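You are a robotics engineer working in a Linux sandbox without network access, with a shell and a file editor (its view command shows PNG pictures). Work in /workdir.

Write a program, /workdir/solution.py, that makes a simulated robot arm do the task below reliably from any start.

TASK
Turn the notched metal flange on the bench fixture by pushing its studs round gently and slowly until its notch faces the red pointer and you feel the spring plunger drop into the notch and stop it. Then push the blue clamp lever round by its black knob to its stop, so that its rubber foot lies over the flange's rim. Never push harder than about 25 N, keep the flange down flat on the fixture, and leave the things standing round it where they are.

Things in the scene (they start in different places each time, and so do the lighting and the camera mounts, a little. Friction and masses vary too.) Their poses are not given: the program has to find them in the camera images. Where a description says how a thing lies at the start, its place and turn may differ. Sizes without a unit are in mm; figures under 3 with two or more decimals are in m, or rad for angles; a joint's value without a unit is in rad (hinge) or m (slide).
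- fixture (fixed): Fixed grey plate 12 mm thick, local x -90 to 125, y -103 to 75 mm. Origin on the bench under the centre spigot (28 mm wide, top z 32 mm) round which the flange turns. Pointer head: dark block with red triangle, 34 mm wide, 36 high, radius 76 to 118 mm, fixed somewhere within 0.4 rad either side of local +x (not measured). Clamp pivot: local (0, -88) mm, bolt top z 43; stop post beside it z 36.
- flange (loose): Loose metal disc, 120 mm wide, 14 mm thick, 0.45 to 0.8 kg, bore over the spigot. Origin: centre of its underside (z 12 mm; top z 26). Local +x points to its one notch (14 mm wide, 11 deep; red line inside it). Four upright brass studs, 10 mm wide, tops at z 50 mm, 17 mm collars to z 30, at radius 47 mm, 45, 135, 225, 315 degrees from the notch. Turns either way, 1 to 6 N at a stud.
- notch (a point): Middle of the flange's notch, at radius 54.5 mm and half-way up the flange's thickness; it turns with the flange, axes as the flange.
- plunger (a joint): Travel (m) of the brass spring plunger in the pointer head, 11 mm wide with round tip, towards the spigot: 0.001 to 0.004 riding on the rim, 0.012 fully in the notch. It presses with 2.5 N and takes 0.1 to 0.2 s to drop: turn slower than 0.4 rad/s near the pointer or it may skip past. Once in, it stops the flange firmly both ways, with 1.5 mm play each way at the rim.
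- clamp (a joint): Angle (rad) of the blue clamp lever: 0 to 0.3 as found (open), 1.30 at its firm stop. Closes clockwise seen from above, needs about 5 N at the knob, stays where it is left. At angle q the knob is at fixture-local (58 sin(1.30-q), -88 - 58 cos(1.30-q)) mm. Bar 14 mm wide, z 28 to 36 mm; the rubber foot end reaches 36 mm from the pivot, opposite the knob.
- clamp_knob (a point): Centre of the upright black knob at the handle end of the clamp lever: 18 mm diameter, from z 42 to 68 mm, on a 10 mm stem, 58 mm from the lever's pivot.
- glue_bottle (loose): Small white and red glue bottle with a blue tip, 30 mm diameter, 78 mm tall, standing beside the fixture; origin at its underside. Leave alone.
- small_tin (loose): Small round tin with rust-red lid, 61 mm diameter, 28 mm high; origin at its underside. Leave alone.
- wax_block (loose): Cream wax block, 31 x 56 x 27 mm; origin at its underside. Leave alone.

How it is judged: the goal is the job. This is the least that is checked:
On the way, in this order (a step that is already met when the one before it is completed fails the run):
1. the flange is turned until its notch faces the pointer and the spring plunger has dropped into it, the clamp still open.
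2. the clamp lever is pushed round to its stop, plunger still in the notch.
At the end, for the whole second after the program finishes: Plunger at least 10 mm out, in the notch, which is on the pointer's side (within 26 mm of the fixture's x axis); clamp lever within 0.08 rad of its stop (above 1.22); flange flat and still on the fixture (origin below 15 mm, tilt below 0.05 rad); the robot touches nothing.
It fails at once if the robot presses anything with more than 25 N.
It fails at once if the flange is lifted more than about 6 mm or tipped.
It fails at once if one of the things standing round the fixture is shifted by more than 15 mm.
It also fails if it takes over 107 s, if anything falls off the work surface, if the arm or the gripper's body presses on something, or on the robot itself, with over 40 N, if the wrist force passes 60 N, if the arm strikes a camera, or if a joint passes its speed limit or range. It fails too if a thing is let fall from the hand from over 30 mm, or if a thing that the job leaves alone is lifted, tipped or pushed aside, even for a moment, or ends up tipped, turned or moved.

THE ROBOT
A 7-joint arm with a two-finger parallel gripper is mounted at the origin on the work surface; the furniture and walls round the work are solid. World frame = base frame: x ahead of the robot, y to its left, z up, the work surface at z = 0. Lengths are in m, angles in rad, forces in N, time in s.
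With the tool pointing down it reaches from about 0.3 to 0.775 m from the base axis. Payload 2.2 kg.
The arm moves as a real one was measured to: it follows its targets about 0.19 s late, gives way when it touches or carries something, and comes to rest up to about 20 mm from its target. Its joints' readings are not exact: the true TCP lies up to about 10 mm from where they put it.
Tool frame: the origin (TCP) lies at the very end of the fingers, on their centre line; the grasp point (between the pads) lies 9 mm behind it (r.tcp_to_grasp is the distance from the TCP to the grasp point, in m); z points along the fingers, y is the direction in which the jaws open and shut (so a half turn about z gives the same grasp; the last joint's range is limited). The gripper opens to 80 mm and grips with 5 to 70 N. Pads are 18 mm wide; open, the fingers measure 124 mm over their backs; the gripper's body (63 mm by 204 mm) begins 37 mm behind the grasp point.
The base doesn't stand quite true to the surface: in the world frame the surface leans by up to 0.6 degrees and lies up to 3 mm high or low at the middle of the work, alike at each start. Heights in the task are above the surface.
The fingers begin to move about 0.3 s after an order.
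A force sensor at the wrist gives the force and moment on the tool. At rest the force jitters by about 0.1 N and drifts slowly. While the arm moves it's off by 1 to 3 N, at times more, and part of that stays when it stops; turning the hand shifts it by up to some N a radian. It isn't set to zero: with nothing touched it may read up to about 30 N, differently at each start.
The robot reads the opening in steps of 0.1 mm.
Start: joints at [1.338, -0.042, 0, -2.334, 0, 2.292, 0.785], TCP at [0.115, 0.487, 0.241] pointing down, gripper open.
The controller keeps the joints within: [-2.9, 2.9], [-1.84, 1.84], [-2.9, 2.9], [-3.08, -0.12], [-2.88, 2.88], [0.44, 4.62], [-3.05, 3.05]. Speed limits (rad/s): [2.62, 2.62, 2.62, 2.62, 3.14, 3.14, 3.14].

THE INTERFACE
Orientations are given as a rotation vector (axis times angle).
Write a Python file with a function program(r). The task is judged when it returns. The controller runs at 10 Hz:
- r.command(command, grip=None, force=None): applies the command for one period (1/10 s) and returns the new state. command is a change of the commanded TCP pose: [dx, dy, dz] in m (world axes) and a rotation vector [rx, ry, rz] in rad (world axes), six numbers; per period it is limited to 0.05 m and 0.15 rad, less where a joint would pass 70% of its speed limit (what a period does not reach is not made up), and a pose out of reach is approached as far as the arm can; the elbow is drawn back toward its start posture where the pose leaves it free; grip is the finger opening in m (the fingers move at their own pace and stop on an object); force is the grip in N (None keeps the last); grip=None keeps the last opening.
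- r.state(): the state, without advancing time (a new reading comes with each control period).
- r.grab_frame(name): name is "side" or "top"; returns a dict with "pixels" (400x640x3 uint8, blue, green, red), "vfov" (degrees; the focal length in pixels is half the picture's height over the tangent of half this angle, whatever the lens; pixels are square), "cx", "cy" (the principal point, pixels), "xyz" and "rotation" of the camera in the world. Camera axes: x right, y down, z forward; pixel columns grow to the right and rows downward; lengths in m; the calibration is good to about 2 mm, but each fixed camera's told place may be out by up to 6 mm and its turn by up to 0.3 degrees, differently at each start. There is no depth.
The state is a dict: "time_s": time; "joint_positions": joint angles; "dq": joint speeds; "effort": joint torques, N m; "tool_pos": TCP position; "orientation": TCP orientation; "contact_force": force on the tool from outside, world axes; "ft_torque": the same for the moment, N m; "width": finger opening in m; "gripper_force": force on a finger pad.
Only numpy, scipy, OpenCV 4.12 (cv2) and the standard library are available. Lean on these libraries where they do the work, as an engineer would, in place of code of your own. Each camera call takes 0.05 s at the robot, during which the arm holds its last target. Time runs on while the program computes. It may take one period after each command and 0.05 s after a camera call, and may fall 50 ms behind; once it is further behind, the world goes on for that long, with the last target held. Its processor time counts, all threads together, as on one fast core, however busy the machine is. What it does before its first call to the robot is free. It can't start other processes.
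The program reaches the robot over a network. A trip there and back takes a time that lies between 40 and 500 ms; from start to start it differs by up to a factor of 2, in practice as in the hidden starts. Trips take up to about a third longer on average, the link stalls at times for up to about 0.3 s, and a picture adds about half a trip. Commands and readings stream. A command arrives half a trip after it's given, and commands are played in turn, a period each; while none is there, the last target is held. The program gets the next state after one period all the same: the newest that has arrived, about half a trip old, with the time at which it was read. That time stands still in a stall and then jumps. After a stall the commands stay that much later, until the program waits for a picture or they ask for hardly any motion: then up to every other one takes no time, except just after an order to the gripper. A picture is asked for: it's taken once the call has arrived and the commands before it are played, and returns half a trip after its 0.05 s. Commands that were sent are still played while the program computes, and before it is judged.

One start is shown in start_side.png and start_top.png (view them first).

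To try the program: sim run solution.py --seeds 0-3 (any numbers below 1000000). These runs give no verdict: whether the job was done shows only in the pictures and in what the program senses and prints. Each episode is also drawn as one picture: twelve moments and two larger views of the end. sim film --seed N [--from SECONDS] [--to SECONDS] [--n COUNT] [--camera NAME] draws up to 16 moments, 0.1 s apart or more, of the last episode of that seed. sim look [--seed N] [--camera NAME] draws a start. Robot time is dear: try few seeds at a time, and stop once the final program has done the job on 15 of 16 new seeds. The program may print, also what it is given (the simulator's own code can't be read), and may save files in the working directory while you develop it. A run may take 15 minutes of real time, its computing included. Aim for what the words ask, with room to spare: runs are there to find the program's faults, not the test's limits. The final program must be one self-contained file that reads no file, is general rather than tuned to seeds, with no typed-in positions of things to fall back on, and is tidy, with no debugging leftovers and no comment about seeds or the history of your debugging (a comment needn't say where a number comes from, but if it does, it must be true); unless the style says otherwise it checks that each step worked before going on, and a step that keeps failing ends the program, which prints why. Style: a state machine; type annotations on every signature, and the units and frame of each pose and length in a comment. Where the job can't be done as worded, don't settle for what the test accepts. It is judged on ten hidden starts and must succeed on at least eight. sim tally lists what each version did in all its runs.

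View /workdir/start_side.png

View /workdir/start_top.png

```bash
cd /workdir; ls -la; sim --help; sim run --help; sim look --help; sim film --help; python3 -c "import cv2,scipy,sys;print(cv2.__version__,scipy.__version__,sys.version)"; nproc
```

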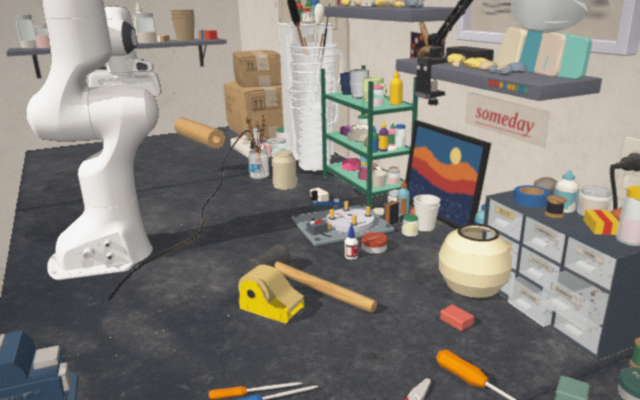

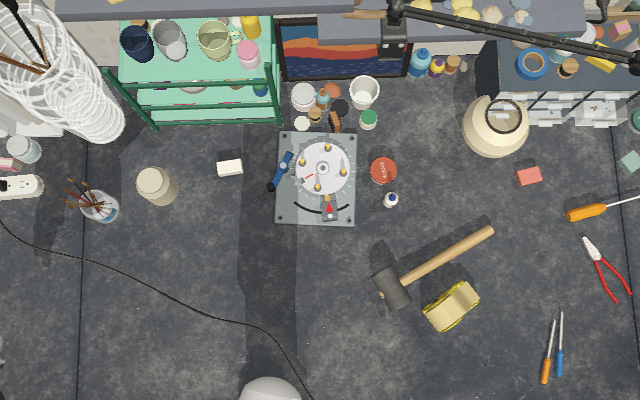

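```text
total 844
drwxr-xr-x  3 agent agent   4096 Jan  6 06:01 .
drwxr-xr-x 23 root  root    4096 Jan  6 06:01 ..
drwxr-xr-x  2 agent agent   4096 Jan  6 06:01 pics
-rw-r--r--  1 agent agent 399521 Jan  1  1970 start_side.png
-rw-r--r--  1 agent agent 449600 Jan  1  1970 start_top.png
usage: sim [-h] {run,look,film,tally} ...

positional arguments:
  {run,look,film,tally}

options:
  -h, --help            show this help message and exit
usage: sim run [-h] [--seeds SEEDS] [--film] program

positional arguments:
  program

options:
  -h, --help     show this help message and exit
  --seeds SEEDS
  --film
usage: sim look [-h] [--seed SEED] [--camera CAMERA]

options:
  -h, --help       show this help message and exit
  --seed SEED
  --camera CAMERA
usage: sim film [-h] [--seed SEED] [--from START] [--to STOP] [--n N]
                [--camera CAMERA]

options:
  -h, --help       show this help message and exit
  --seed SEED
  --from START
  --to STOP
  --n N
  --camera CAMERA
4.12.0 1.16.1 3.13.15 (main, Aug  5 2026, 12:25:43) [GCC 15.3.0]
4
```

```bash
cd /workdir; for s in 0 1 2; do sim look --seed $s; done; ls -la pics; sim tally
cat > grab.py <<'E'
import numpy as np, pickle, time, os
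def program(r):
    s=r.state(); print(s); print(r.tcp_to_grasp, [a for a in dir(r) if not a.startswith('_')])
    d={}
    for n in ['top','side']:
        d[n]=[r.grab_frame(n) for _ in range(3)]
        print({k:v for k,v in d[n][0].items() if k!='pixels'})
    print(r.state()['time_s'])
    os.makedirs('data',exist_ok=True)
    pickle.dump(d,open('data/g_%d.pkl'%len(os.listdir('data')),'wb'))
E
sim run grab.py --seeds 0-1; ls data pics
```

```text
picture: /workdir/pics/look_1.png
picture: /workdir/pics/look_2.png
picture: /workdir/pics/look_3.png
total 1180
drwxr-xr-x 2 agent agent   4096 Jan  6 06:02 .
drwxr-xr-x 3 agent agent   4096 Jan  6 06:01 ..
-rw-r--r-- 1 agent agent 394860 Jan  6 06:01 look_1.png
-rw-r--r-- 1 agent agent 399171 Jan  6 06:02 look_2.png
-rw-r--r-- 1 agent agent 400810 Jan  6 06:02 look_3.png
no runs yet
seed 0: ran (3.23 s)
  peaks (forces smoothed over 0.04 s; joint_speed as a share of its limit): {'wrist_N': 0.03, 'joint_speed': 0.0}
  printed:
    {'time_s': 0.0, 'joint_positions': array([ 1.33789113e+00, -3.62264508e-02,  1.17025994e-04, -2.33355744e+00,
           -4.30239604e-06,  2.29244673e+00,  7.85416644e-01]), 'dq': array([-0.00245532, -0.00037611, -0.00215355,  0.00046853,  0.00125238,
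            0.00408936,  0.00034117]), 'effort': array([ 8.14794784e-02, -2.76014098e+01,  6.16237802e-02,  2.10990882e+01,
            4.63941344e-01,  2.38477362e+00, -1.50314222e-02]), 'tool_pos': array([0.11529239, 0.48628478, 0.23873586]), 'orientation': array([ 2.46202113,  1.94652491, -0.00600523]), 'contact_force': array([  9.30325479,  18.26553766, -30.61931372]), 'ft_torque': array([ 0.48679804, -0.59818892, -0.21257993]), 'gripper_force': 0.0, 'width': 0.080496}
    0.0088 ['IKError', 'command', 'grab_frame', 'state', 'tcp_to_grasp']
    {'vfov': 36.20022547071058, 'cx': 313.8078759548822, 'cy': 200.51300388113444, 'xyz': array([ 0.23900778, -0.07737523,  1.35728253]), 'rotation': array([-2.12557113,  2.11937358, -0.2072387 ])}
    {'vfov': 41.46764828774714, 'cx': 326.45666274594385, 'cy': 201.51126000387086, 'xyz': array([-0.03869786, -1.2177726 ,  0.5432559 ]), 'rotation': array([-1.90206105,  0.43649943, -0.27252679])}
    1.8333
seed 1: ran (2.59 s)
  peaks (forces smoothed over 0.04 s; joint_speed as a share of its limit): {'wrist_N': 0.03, 'joint_speed': 0.0}
  printed:
    {'time_s': 0.0, 'joint_positions': array([ 1.33790174e+00, -3.62167291e-02,  1.02232163e-04, -2.33356800e+00,
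           -1.30575988e-06,  2.29247479e+00,  7.85395676e-01]), 'dq': array([-0.00209519,  0.00053848,  0.00254501,  0.00259903,  0.00156152,
            0.00222002,  0.00104672]), 'effort': array([ 8.26599464e-02, -2.75926260e+01,  6.58464743e-02,  2.11095444e+01,
            4.71765844e-01,  2.38814721e+00, -1.51689529e-02]), 'tool_pos': array([0.11529426, 0.48628524, 0.23872892]), 'orientation': array([ 2.46201226,  1.94654752, -0.00599844]), 'contact_force': array([  2.826319  , -17.13879709,  -7.88820397]), 'ft_torque': array([-0.20101759,  0.03761883, -0.18466661]), 'gripper_force': 0.0, 'width': 0.080496}
    0.0088 ['IKError', 'command', 'grab_frame', 'state', 'tcp_to_grasp']
    {'vfov': 36.20022547071058, 'cx': 313.8078759548822, 'cy': 200.51300388113444, 'xyz': array([ 0.23879792, -0.08807136,  1.35281133]), 'rotation': array([-2.1171476 ,  2.15707664, -0.18552866])}
    {'vfov': 41.46764828774714, 'cx': 326.45666274594385, 'cy': 201.51126000387086, 'xyz': array([-0.02118773, -1.21275227,  0.5665068 ]), 'rotation': array([-1.94011491,  0.42418444, -0.27055249])}
    1.2417
2 run
data:
g_0.pkl
g_1.pkl

pics:
look_1.png
look_2.png
look_3.png
```

```bash
cd /workdir; cat > grab.py <<'E'
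import numpy as np, pickle, time, os
def program(r):
    d={}
    for n in ['top','side']:
        d[n]=[r.grab_frame(n) for _ in range(3)]
    pickle.dump(d,open('data/g_%d.pkl'%len(os.listdir('data')),'wb'))
E
sim run grab.py --seeds 2-11 >/dev/null
cat > v.py <<'E'
import pickle,cv2,numpy as np
from scipy.spatial.transform import Rotation as R
T=[];S=[]
for i in range(12):
    d=pickle.load(open(f'data/g_{i}.pkl','rb'))
    t=d['top'][0]['pixels']; s=d['side'][0]['pixels']
    T.append(cv2.resize(t[70:290,200:440],None,fx=2,fy=2,interpolation=cv2.INTER_CUBIC))
    S.append(cv2.resize(s[160:290,260:420],None,fx=3,fy=3,interpolation=cv2.INTER_CUBIC))
    print(d['top'][0]['xyz'],d['side'][0]['xyz'],np.std(d['top'][0]['pixels'].astype(float)-d['top'][1]['pixels']))
cv2.imwrite('T.png',np.vstack([np.hstack(T[i:i+4]) for i in (0,4,8)]))
cv2.imwrite('S.png',np.vstack([np.hstack(S[i:i+4]) for i in (0,4,8)]))
E
python3 v.py
```

View /workdir/T.png

View /workdir/S.png

```text
[ 0.23879792 -0.08807136  1.35281133] [-0.02118773 -1.21275227  0.5665068 ] 2.2687226840582286
[ 0.23900778 -0.07737523  1.35728253] [-0.03869786 -1.2177726   0.5432559 ] 2.2373218373005948
[ 0.22498018 -0.09556024  1.38164679] [-0.01609343 -1.21781098  0.56161594] 2.3339158572520646
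[ 0.24024622 -0.09599262  1.37661164] [-0.03913044 -1.22027184  0.55824388] 2.266676232517477
[ 0.21532455 -0.08964725  1.37934642] [-0.0101881  -1.2229637   0.55243376] 2.3303710093904075
[ 0.24099856 -0.08986884  1.34941811] [-0.0321723  -1.2114812   0.56703319] 2.3015044059953422
[ 0.22310174 -0.10836976  1.38029189] [-0.03592528 -1.22280315  0.56749041] 2.246885242896009
[ 0.24012809 -0.07914981  1.34952559] [-0.03688036 -1.23679548  0.53754238] 2.316690149737658
[ 0.21293448 -0.09444061  1.37659102] [-0.0199443  -1.23749893  0.55025995] 2.358366465184705
[ 0.21422153 -0.08320402  1.37119113] [-0.01025193 -1.20965075  0.56033157] 2.3010698945225636
[ 0.22792459 -0.09336575  1.38314955] [-0.02408856 -1.19752187  0.54312462] 2.243735589951926
[ 0.21633164 -0.09116057  1.35067622] [-0.03344907 -1.22045677  0.54832174] 2.2731954092265316
```

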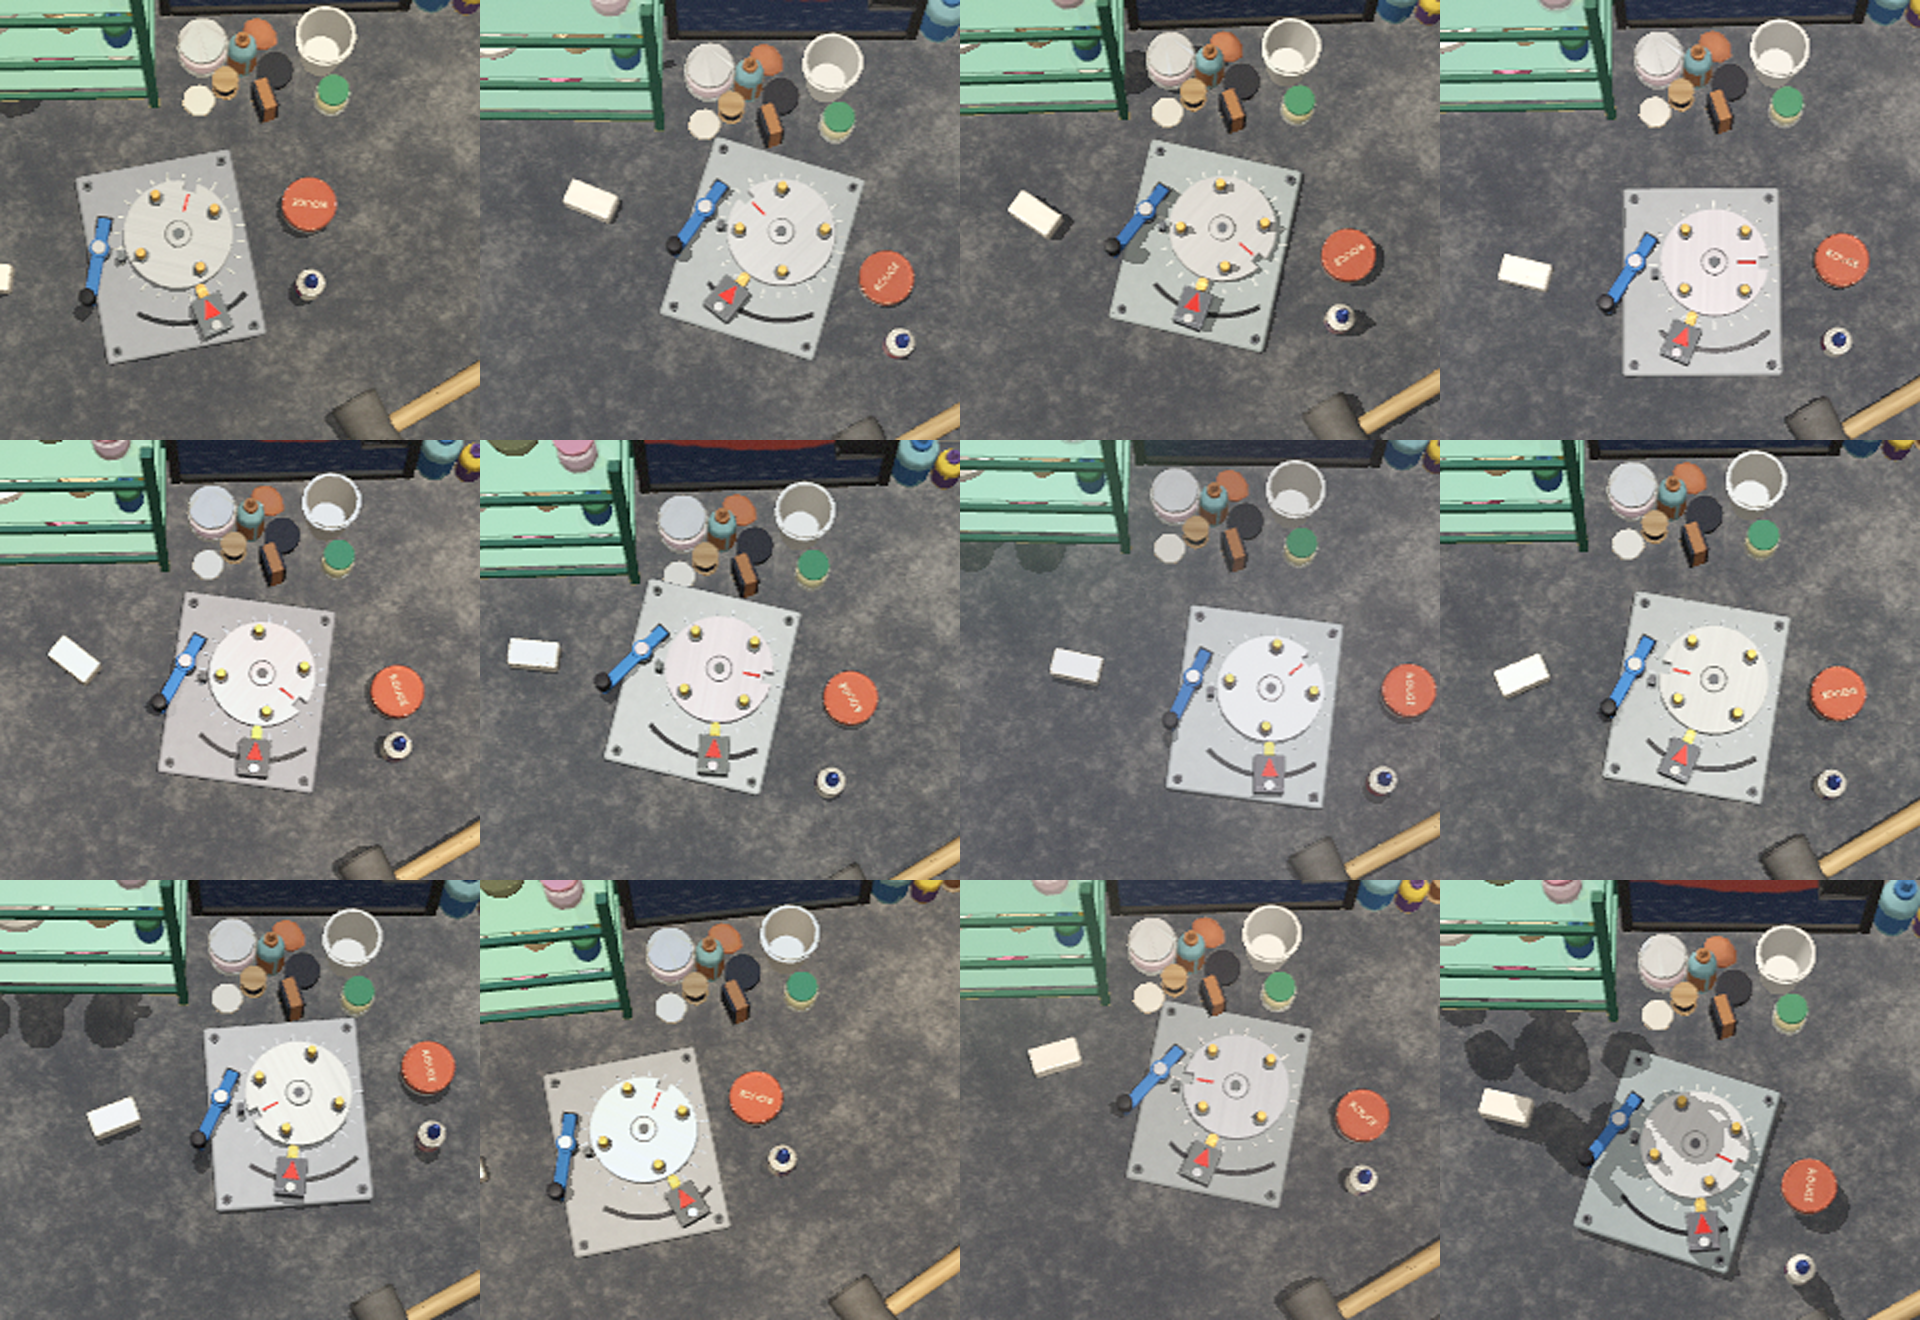

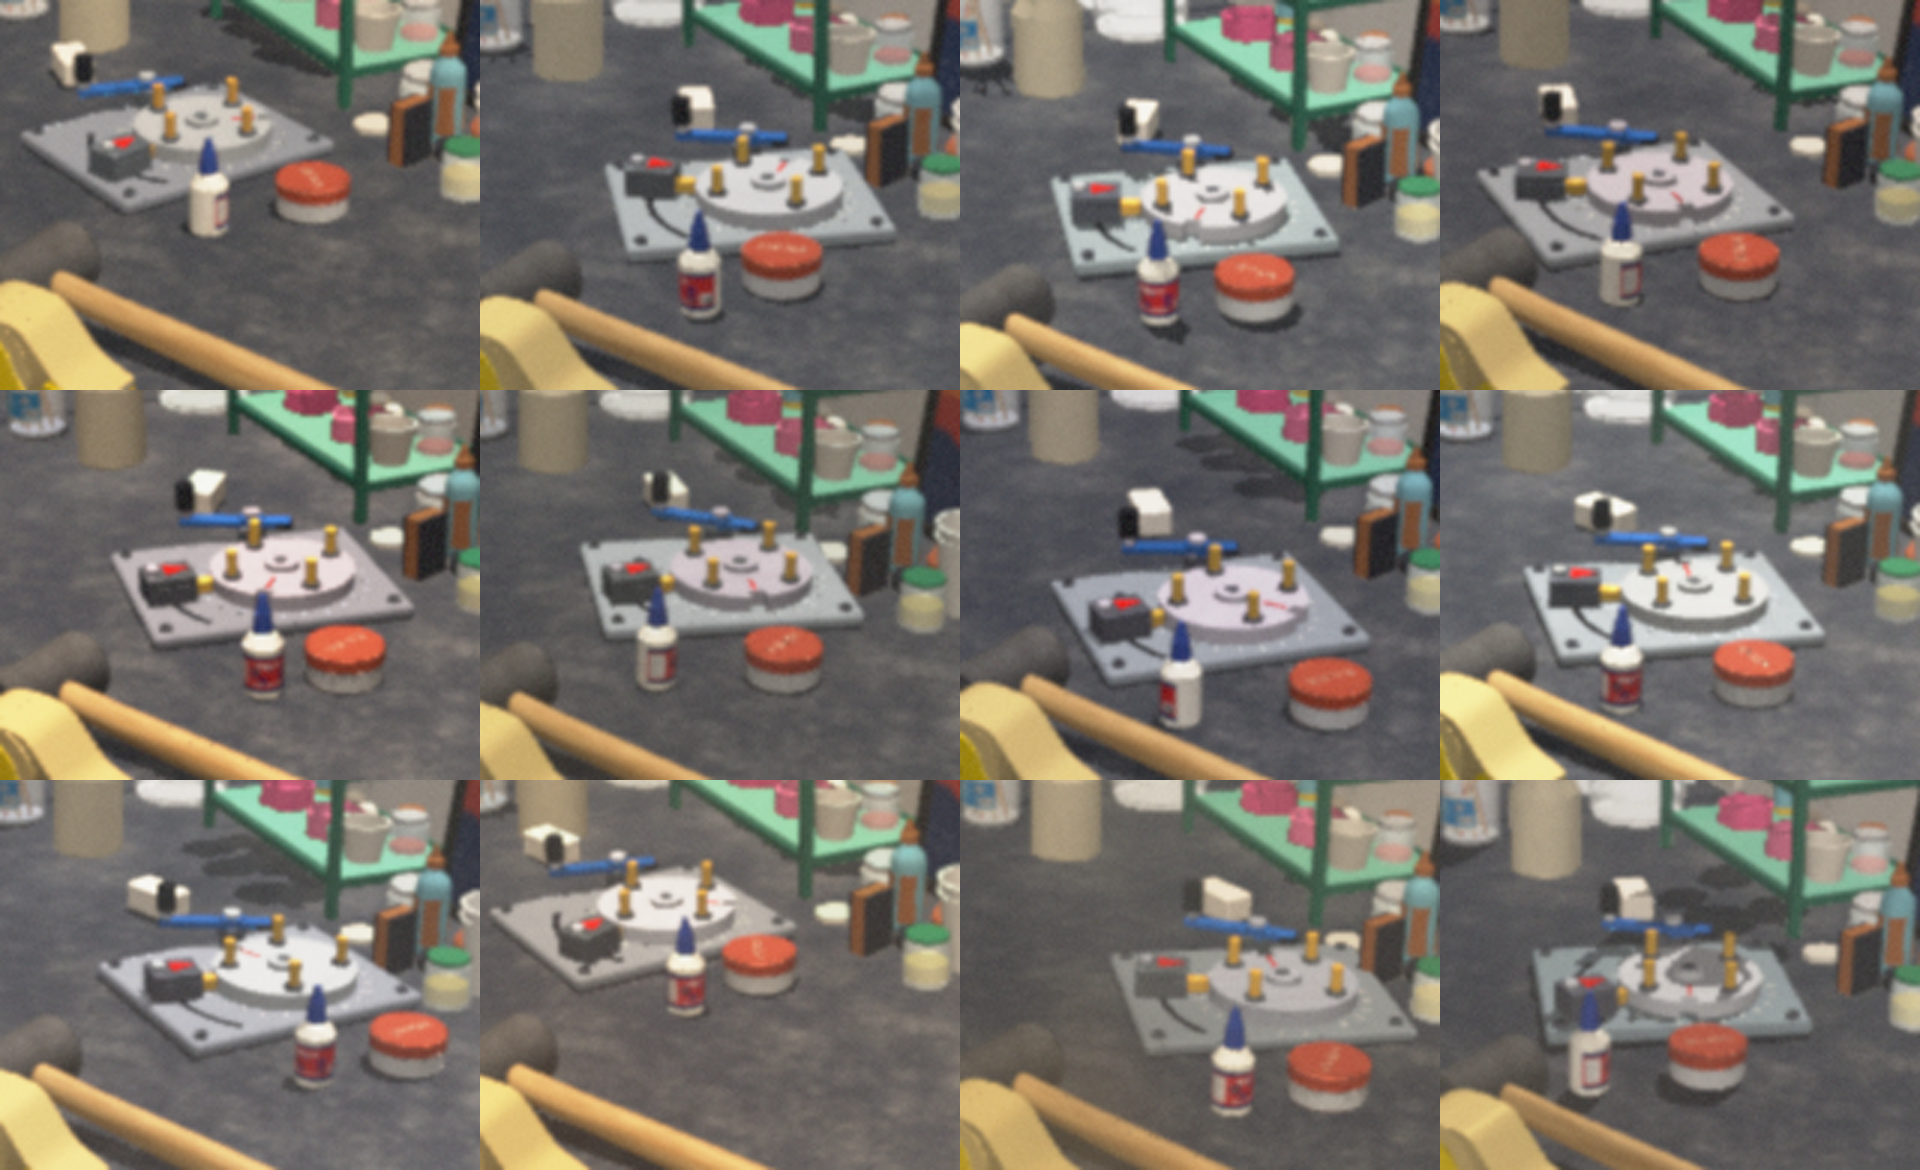

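```bash
cd /workdir; cat > v2.py <<'E'
import pickle,cv2,numpy as np
from scipy.spatial.transform import Rotation as R
def proj(f,P):
    F=200/np.tan(np.radians(f['vfov'])/2); c=R.from_rotvec(f['rotation']).inv().apply(P-f['xyz'])
    return np.stack([f['cx']+F*c[:,0]/c[:,2],f['cy']+F*c[:,1]/c[:,2]],1)
def rect(f,img,z,x0,x1,y0,y1,s):
    X,Y=np.meshgrid(np.arange(x1,x0,-s),np.arange(y1,y0,-s),indexing='ij')
    uv=proj(f,np.stack([X.ravel(),Y.ravel(),np.full(X.size,z)],1)).astype('f4').reshape(*X.shape,2)
    return cv2.remap(img,uv,None,cv2.INTER_CUBIC)
if __name__=='__main__':
  T=[]
  for i in (0,5,10,11):
    d=pickle.load(open(f'data/g_{i}.pkl','rb')); f=d['top'][0]
    im=rect(f,f['pixels'],0.03,0.35,0.80,-0.25,0.25,0.0005)
    for x in np.arange(.35,.8,.05): cv2.putText(im,'%.2f-'%x,(0,int((.8-x)/.0005)+4),0,.5,(0,255,255))
    for y in np.arange(-.2,.25,.05): cv2.putText(im,'|%.2f'%y,(int((.25-y)/.0005),890),0,.5,(0,255,255))
    T.append(im)
  cv2.imwrite('T.png',np.vstack([np.hstack(T[:2]),np.hstack(T[2:])]))
E
python3 v2.py
```

View /workdir/T.png

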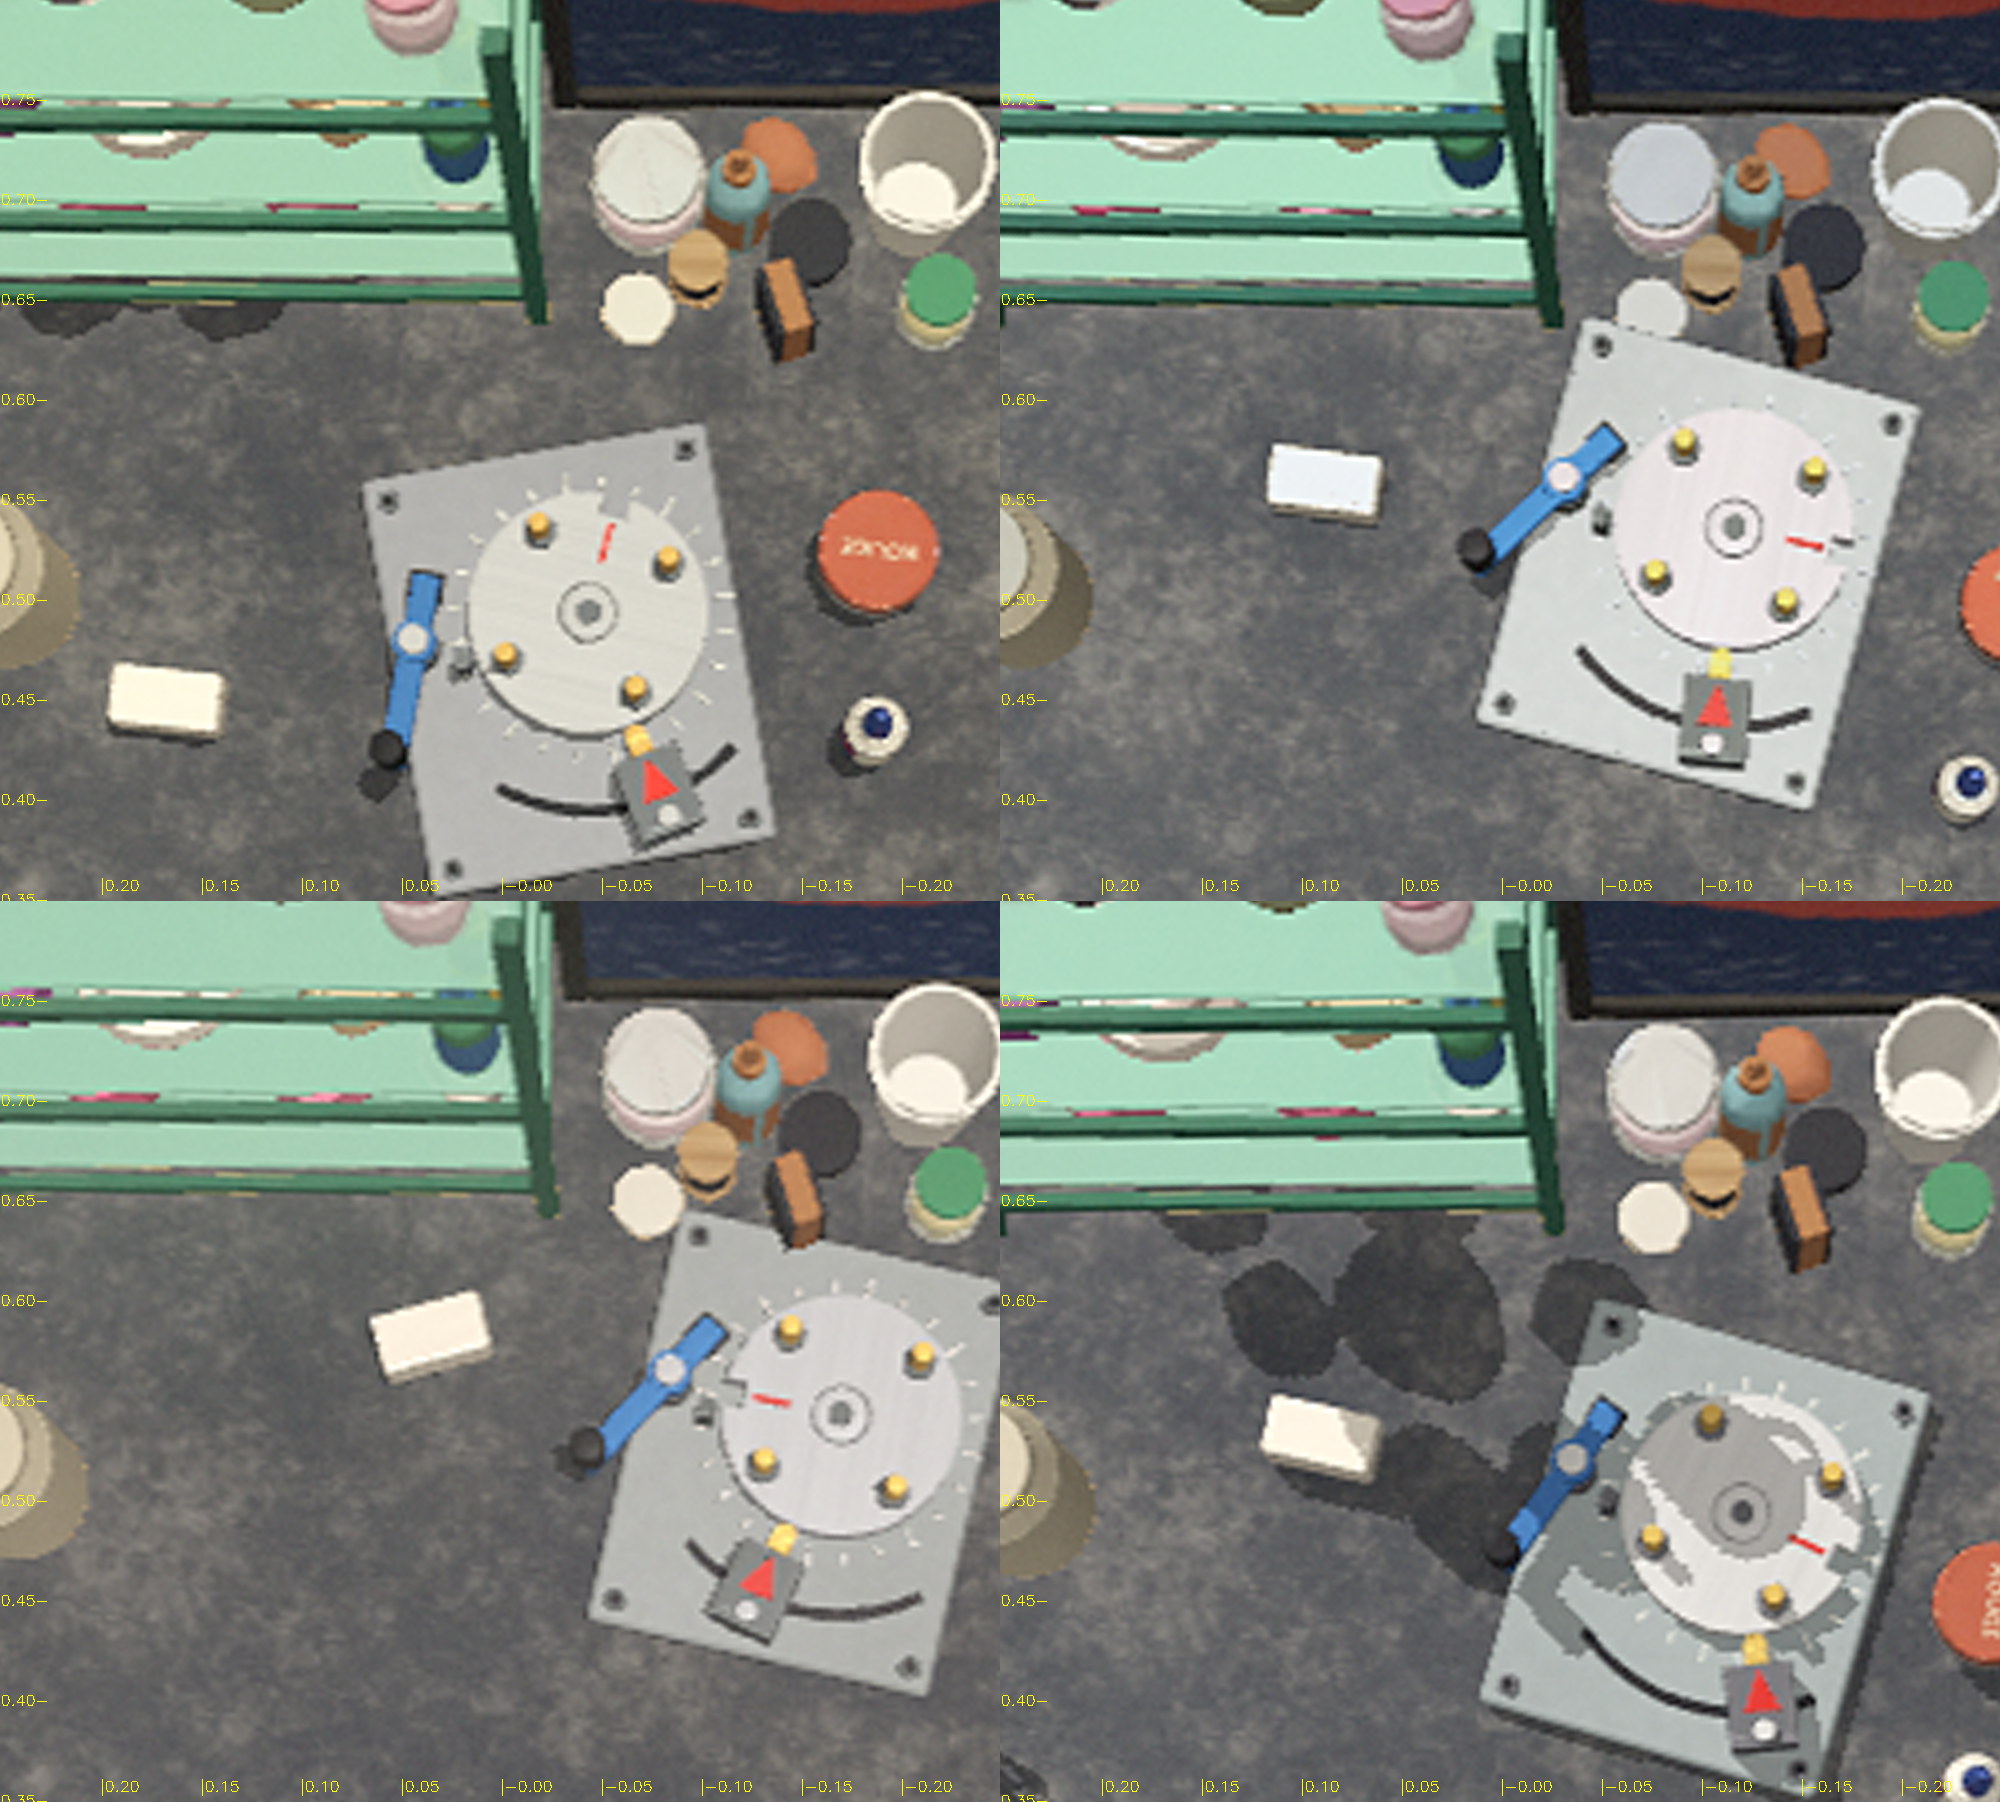

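```bash
cd /workdir; cat > head.py <<'E'
"""Index a notched flange against its spring plunger, then close the clamp lever.

Units are m, rad, N and s. Frames:
  world   the robot's base frame, as the top camera sees things in it;
  arm     the same frame as the joint readings give it; it differs from world by a
          small shift, which is found by touching the pointer head;
  fixture origin on the bench under the spigot, +x towards the pointer's slot.
A "bearing" is an angle about world +z, anticlockwise from world +x.
"""
from __future__ import annotations

import itertools
from dataclasses import dataclass
from enum import Enum, auto
from typing import Any, Callable

import cv2
import numpy as np
from scipy.optimize import least_squares
from scipy.spatial.transform import Rotation

Array = np.ndarray

# The parts (m; heights above the bench, radii from the spigot's axis).
FLANGE_TOP = 0.026
STUD_CIRCLE = 0.047
STUD_RADIUS = 0.005
STUD_SEEN_Z = 0.045         # height of the middle of a stud's patch in the top view
HEAD_TOP = 0.036
HEAD_INNER, HEAD_OUTER = 0.076, 0.118
HEAD_HALF_WIDTH = 0.017
PIVOT_DISTANCE = 0.088      # along fixture -y
LEVER_TOP = 0.036
KNOB_ARM = 0.058            # from the pivot
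KNOB_RADIUS = 0.009
CLAMP_STOP = 1.30           # rad


class StepFailed(Exception):
    """A step did not work; the message says why."""


def unit(bearing: float) -> Array:
    """Horizontal unit vector (x, y) along a bearing (rad)."""
    return np.array([np.cos(bearing), np.sin(bearing)])


def bearing_of(vector: Array) -> float:
    """Bearing (rad) of a vector (x, y, ...)."""
    return float(np.arctan2(vector[1], vector[0]))


def wrap(angle: float, period: float = 2 * np.pi) -> float:
    """The angle (rad) brought within half a period of zero."""
    return (angle + period / 2) % period - period / 2


E
cat > vision.py <<'E'
# ------------------------------------------------------------------ vision

@dataclass
class Scene:
    """What one look shows. Points are (x, y) in m, world; angles are in rad."""
    centre: Array       # the spigot's axis
    notch: float        # bearing of the notch from the centre
    pointer: float      # bearing of the pointer head from the centre
    pivot: Array        # the clamp lever's pivot
    clamp: float        # lever angle: 0 open, CLAMP_STOP shut
    plunger: float      # radius (m) of the middle of the plunger's visible brass

    @property
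    def to_go(self) -> float:
        """Shortest turn (rad, anticlockwise positive) that brings the notch to the pointer."""
        return wrap(self.pointer - self.notch)

    def knob_bearing(self, clamp: float) -> float:
        """Bearing (rad) of the knob from the pivot at a lever angle (rad)."""
        return bearing_of(self.pivot - self.centre) + CLAMP_STOP - clamp


class TopView:
    """A picture of the top camera, with colour maps and the way from pixels to the world."""

    def __init__(self, frame: dict[str, Any]) -> None:
        pixels = frame["pixels"].astype(np.float32)
        self.focal = pixels.shape[0] / 2 / np.tan(np.radians(frame["vfov"]) / 2)   # pixels
        self.principal = np.array([frame["cx"], frame["cy"]])                      # pixels
        self.origin = np.asarray(frame["xyz"])                                     # m, world
        self.rotation = Rotation.from_rotvec(frame["rotation"]).as_matrix()        # camera to world
        b, g, r = cv2.split(pixels)
        level = np.maximum(np.maximum(b, g), r) + 20     # dividing by it takes shadows out
        self.brass = (np.minimum(r, g) - b) / level
        self.red = (r - np.maximum(g, b) - np.maximum(g - b, 0)) / level
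        self.blue = (b - r) / level

    def to_world(self, uv: Array, z: float) -> Array:
        """Points (n, 2; m, world) at height z (m) seen at pixels uv (n, 2)."""
        rays = np.c_[(uv - self.principal) / self.focal, np.ones(len(uv))] @ self.rotation.T
        return self.origin[:2] + rays[:, :2] * (z - self.origin[2]) / rays[:, 2:]

    def sample(self, colour: Array, xy: Array, z: float) -> Array:
        """Values of a colour map at points (rows, columns, 2; m, world) at height z (m)."""
        local = (np.dstack([xy, np.full(xy.shape[:2], z)]) - self.origin) @ self.rotation
        uv = self.principal + self.focal * local[..., :2] / local[..., 2:]
        return cv2.remap(colour, uv.astype(np.float32), None, cv2.INTER_LINEAR)

    def patches(self, colour: Array, threshold: float, area: tuple[int, int], z: float) -> Array:
        """Middles (n, 2; m, world, at height z) of the patches whose area (pixels) is in range."""
        _, labels, stats, _ = cv2.connectedComponentsWithStats((colour > threshold).astype(np.uint8))
        middles = []
        for label, (u, v, width, height, count) in enumerate(stats):
            if label and area[0] <= count <= area[1]:
                box = np.s_[v:v + height, u:u + width]
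                m = cv2.moments((colour[box] - threshold / 2) * (labels[box] == label))
                middles.append([u + m["m10"] / m["m00"], v + m["m01"] / m["m00"]])
        return self.to_world(np.reshape(middles, (-1, 2)), z)


def polar_grid(origin: Array, bearings: Array, radii: Array) -> Array:
    """Points (bearing, radius, 2; m, world) round an origin (m, world)."""
    return origin + unit(bearings).T[:, None, :] * radii[None, :, None]


def find_flange(view: TopView) -> tuple[Array, float]:
    """The flange's centre (m, world) and its notch's bearing (rad), from studs and red line."""
    spots = view.patches(view.brass, 0.22, (6, 60), STUD_SEEN_Z)
    for a, b in itertools.combinations(spots, 2):
        if abs(np.linalg.norm(a - b) - 2 * STUD_CIRCLE) > 0.005:
            continue
        square = bearing_of(a - b) + np.arange(4) * np.pi / 2
        gaps = np.linalg.norm(((a + b) / 2 + STUD_CIRCLE * unit(square).T)[:, None] - spots, axis=2)
        if gaps.min(axis=1).max() > 0.005:
            continue
        studs = spots[gaps.argmin(axis=1)]
        centre = studs.mean(axis=0)
        twist = np.mean([wrap(bearing_of(s - centre) - t) for s, t in zip(studs, square)])
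        between = square + twist + np.pi / 4
        line = polar_grid(centre, between, np.linspace(0.028, 0.042, 8))
        redness = view.sample(cv2.dilate(view.red, np.ones((3, 3))), line, FLANGE_TOP).mean(axis=1)
        if redness.max() > np.sort(redness)[-2] + 0.1:
            return centre, wrap(float(between[redness.argmax()]))
    raise StepFailed("the flange's four studs and red line are not to be seen")


def find_pointer(view: TopView, centre: Array, facing: float) -> float:
    """Bearing (rad) of the red triangle from the centre (m, world), near bearing `facing`."""
    for spot in view.patches(view.red, 0.25, (15, 120), HEAD_TOP):
        on_head = HEAD_INNER < np.linalg.norm(spot - centre) < HEAD_OUTER
        if on_head and abs(wrap(bearing_of(spot - centre) - facing)) < 0.55:
            return bearing_of(spot - centre)
    raise StepFailed("the red pointer is not to be seen")


def find_lever(view: TopView, centre: Array) -> tuple[Array, float]:
    """The lever's pivot (m, world) and angle (rad), by fitting its outline to the blue map."""
    along, across = np.meshgrid(np.arange(-0.042, 0.044, 0.002), np.arange(-0.014, 0.015, 0.002))
    from_pivot = np.hypot(along, across)
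    bar = np.minimum(0.007 - np.abs(across), along + 0.035)
    depth = np.minimum(np.maximum(bar, 0.011 - from_pivot), from_pivot - 0.007)   # boss, bolt
    outline = np.clip(0.5 + depth / 0.003, 0, 1).ravel()
    blue = np.clip((view.blue - 0.1) / 0.35, 0, 1)

    def misfit(pose: Array) -> Array:
        """Blue map minus outline; pose is the pivot's bearing and the lever angle (rad)."""
        knob = pose[0] + CLAMP_STOP - pose[1]
        xy = (centre + PIVOT_DISTANCE * unit(pose[0])
              + along[..., None] * unit(knob) + across[..., None] * unit(knob + np.pi / 2))
        return view.sample(blue, xy, LEVER_TOP).ravel() - outline

    bearings = np.arange(-np.pi, np.pi, 0.06)
    ring = view.sample(blue, polar_grid(centre, bearings, np.linspace(0.076, 0.1, 7)), LEVER_TOP)
    poses = itertools.product(bearings[ring.mean(axis=1) > 0.15], np.arange(0, 1.4, 0.15))
    guess = min(poses, key=lambda pose: np.sum(misfit(np.array(pose)) ** 2), default=None)
    if guess is not None:
        fit = least_squares(lambda change: misfit(guess + change - 1), np.ones(2), diff_step=0.005,
                            max_nfev=15)
        if 2 * fit.cost < 0.35 * np.sum(outline ** 2):
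            pivot, angle = guess + fit.x - 1
            return centre + PIVOT_DISTANCE * unit(pivot), float(angle)
    raise StepFailed("the blue clamp lever is not to be seen")


def find_plunger(view: TopView, centre: Array, pointer: float) -> float:
    """Radius (m) of the middle of the brass seen between the notch's floor and the head."""
    radii = np.arange(0.044, HEAD_INNER + 0.002, 0.001)
    strip = polar_grid(centre, pointer + np.linspace(-0.04, 0.04, 5), radii)
    brass = view.sample(view.brass, strip, FLANGE_TOP).mean(axis=0) > 0.15
    return float(radii[brass].mean()) if brass.any() else float("nan")


def read_scene(frame: dict[str, Any]) -> Scene:
    """Find the flange, the lever and the pointer in a picture of the top camera."""
    view = TopView(frame)
    centre, notch = find_flange(view)
    pivot, clamp = find_lever(view, centre)
    pointer = find_pointer(view, centre, bearing_of(pivot - centre) + np.pi / 2)
    return Scene(centre, notch, pointer, pivot, clamp, find_plunger(view, centre, pointer))


E
cat > tv.py <<'E'
exec(open('head.py').read().replace('from __future__ import annotations','')+open('vision.py').read())
import pickle,time,glob
from v2 import proj,rect
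T=[]
for i in range(12):
    d=pickle.load(open(f'data/g_{i}.pkl','rb'))
    for f in d['top'][:2]:
        t=time.time(); s=read_scene(f); print(i,s.centre.round(4),*['%.3f'%x for x in (s.notch,s.pointer,bearing_of(s.pivot-s.centre),s.clamp,s.to_go,s.plunger,time.time()-t)])
    c=s.centre; k=.0006
    im=rect(f,f['pixels'],0.036,c[0]-.14,c[0]+.1,c[1]-.12,c[1]+.17,k)[:395,:480].copy()
    def P(p,z=.036):
        v=TopView(f); p=v.to_world(proj(f,np.array([[*p,z]])),.036)[0]
        return (int(round((c[1]+.17-p[1])/k)),int(round((c[0]+.1-p[0])/k)))
    for p,z in [(c,.032),(s.pivot,.043),(s.pivot+KNOB_ARM*unit(s.knob_bearing(s.clamp)),.068),(c+.0545*unit(s.notch),.026)]+[(c+.047*unit(s.notch+np.pi/4+j*np.pi/2),.05) for j in range(4)]+[(c+a*unit(s.pointer)+b*unit(s.pointer+np.pi/2),.036) for a in (.076,.118) for b in (-.017,.017)]:
        cv2.circle(im,P(p,z),2,(0,255,0),-1)
    T.append(im)
cv2.imwrite('T.png',np.vstack([np.hstack(T[i:i+4]) for i in (0,4,8)]))
E
python3 tv.py
```

View /workdir/T.png

```text
0 [ 0.4939 -0.0439] -0.255 -2.768 1.755 0.106 -2.513 0.068 0.057
0 [ 0.494  -0.0439] -0.254 -2.769 1.756 0.106 -2.515 0.068 0.062
1 [ 0.5306 -0.1623] 0.776 2.460 1.267 0.035 1.684 0.068 0.053
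1 [ 0.5306 -0.1624] 0.777 2.460 1.266 0.035 1.683 0.068 0.044
2 [ 0.5181 -0.133 ] -2.336 2.758 1.317 0.162 -1.189 0.068 0.050
2 [ 0.5181 -0.133 ] -2.337 2.758 1.316 0.162 -1.188 0.068 0.046
3 [ 0.4763 -0.1454] -1.600 2.731 1.567 0.301 -1.952 0.068 0.039
3 [ 0.4763 -0.1455] -1.601 2.731 1.568 0.300 -1.951 0.069 0.041
4 [ 0.5191 -0.1361] -2.291 3.024 1.423 0.105 -0.968 0.068 0.042
4 [ 0.5191 -0.1361] -2.292 3.024 1.422 0.102 -0.967 0.068 0.039
5 [ 0.5362 -0.1171] -1.788 3.040 1.319 0.296 -1.456 0.068 0.044
5 [ 0.5361 -0.1172] -1.786 3.039 1.318 0.298 -1.458 0.068 0.041
6 [ 0.4919 -0.1956] -0.908 3.131 1.478 0.059 -2.243 0.066 0.042
6 [ 0.492  -0.1956] -0.908 3.131 1.478 0.059 -2.244 0.066 0.037
7 [ 0.4978 -0.1672] 1.318 2.731 1.389 0.058 1.413 0.068 0.043
7 [ 0.4978 -0.1672] 1.318 2.731 1.389 0.057 1.412 0.068 0.045
8 [ 0.5461 -0.1566] 2.043 3.053 1.663 0.248 1.010 0.067 0.040
8 [ 0.5461 -0.1565] 2.041 3.053 1.663 0.247 1.012 0.067 0.042
9 [ 0.5115 -0.0343] -0.506 -2.720 1.667 0.055 -2.214 0.066 0.042
9 [ 0.5116 -0.0343] -0.506 -2.720 1.666 0.049 -2.214 0.066 0.039
10 [ 0.5431 -0.1706] 1.370 2.690 1.350 0.264 1.320 0.067 0.038
10 [ 0.5431 -0.1705] 1.370 2.691 1.351 0.267 1.320 0.067 0.038
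11 [ 0.4942 -0.1207] -2.021 -3.041 1.297 0.077 -1.020 0.068 0.055
11 [ 0.4942 -0.1208] -2.021 -3.042 1.296 0.075 -1.020 0.068 0.046
```

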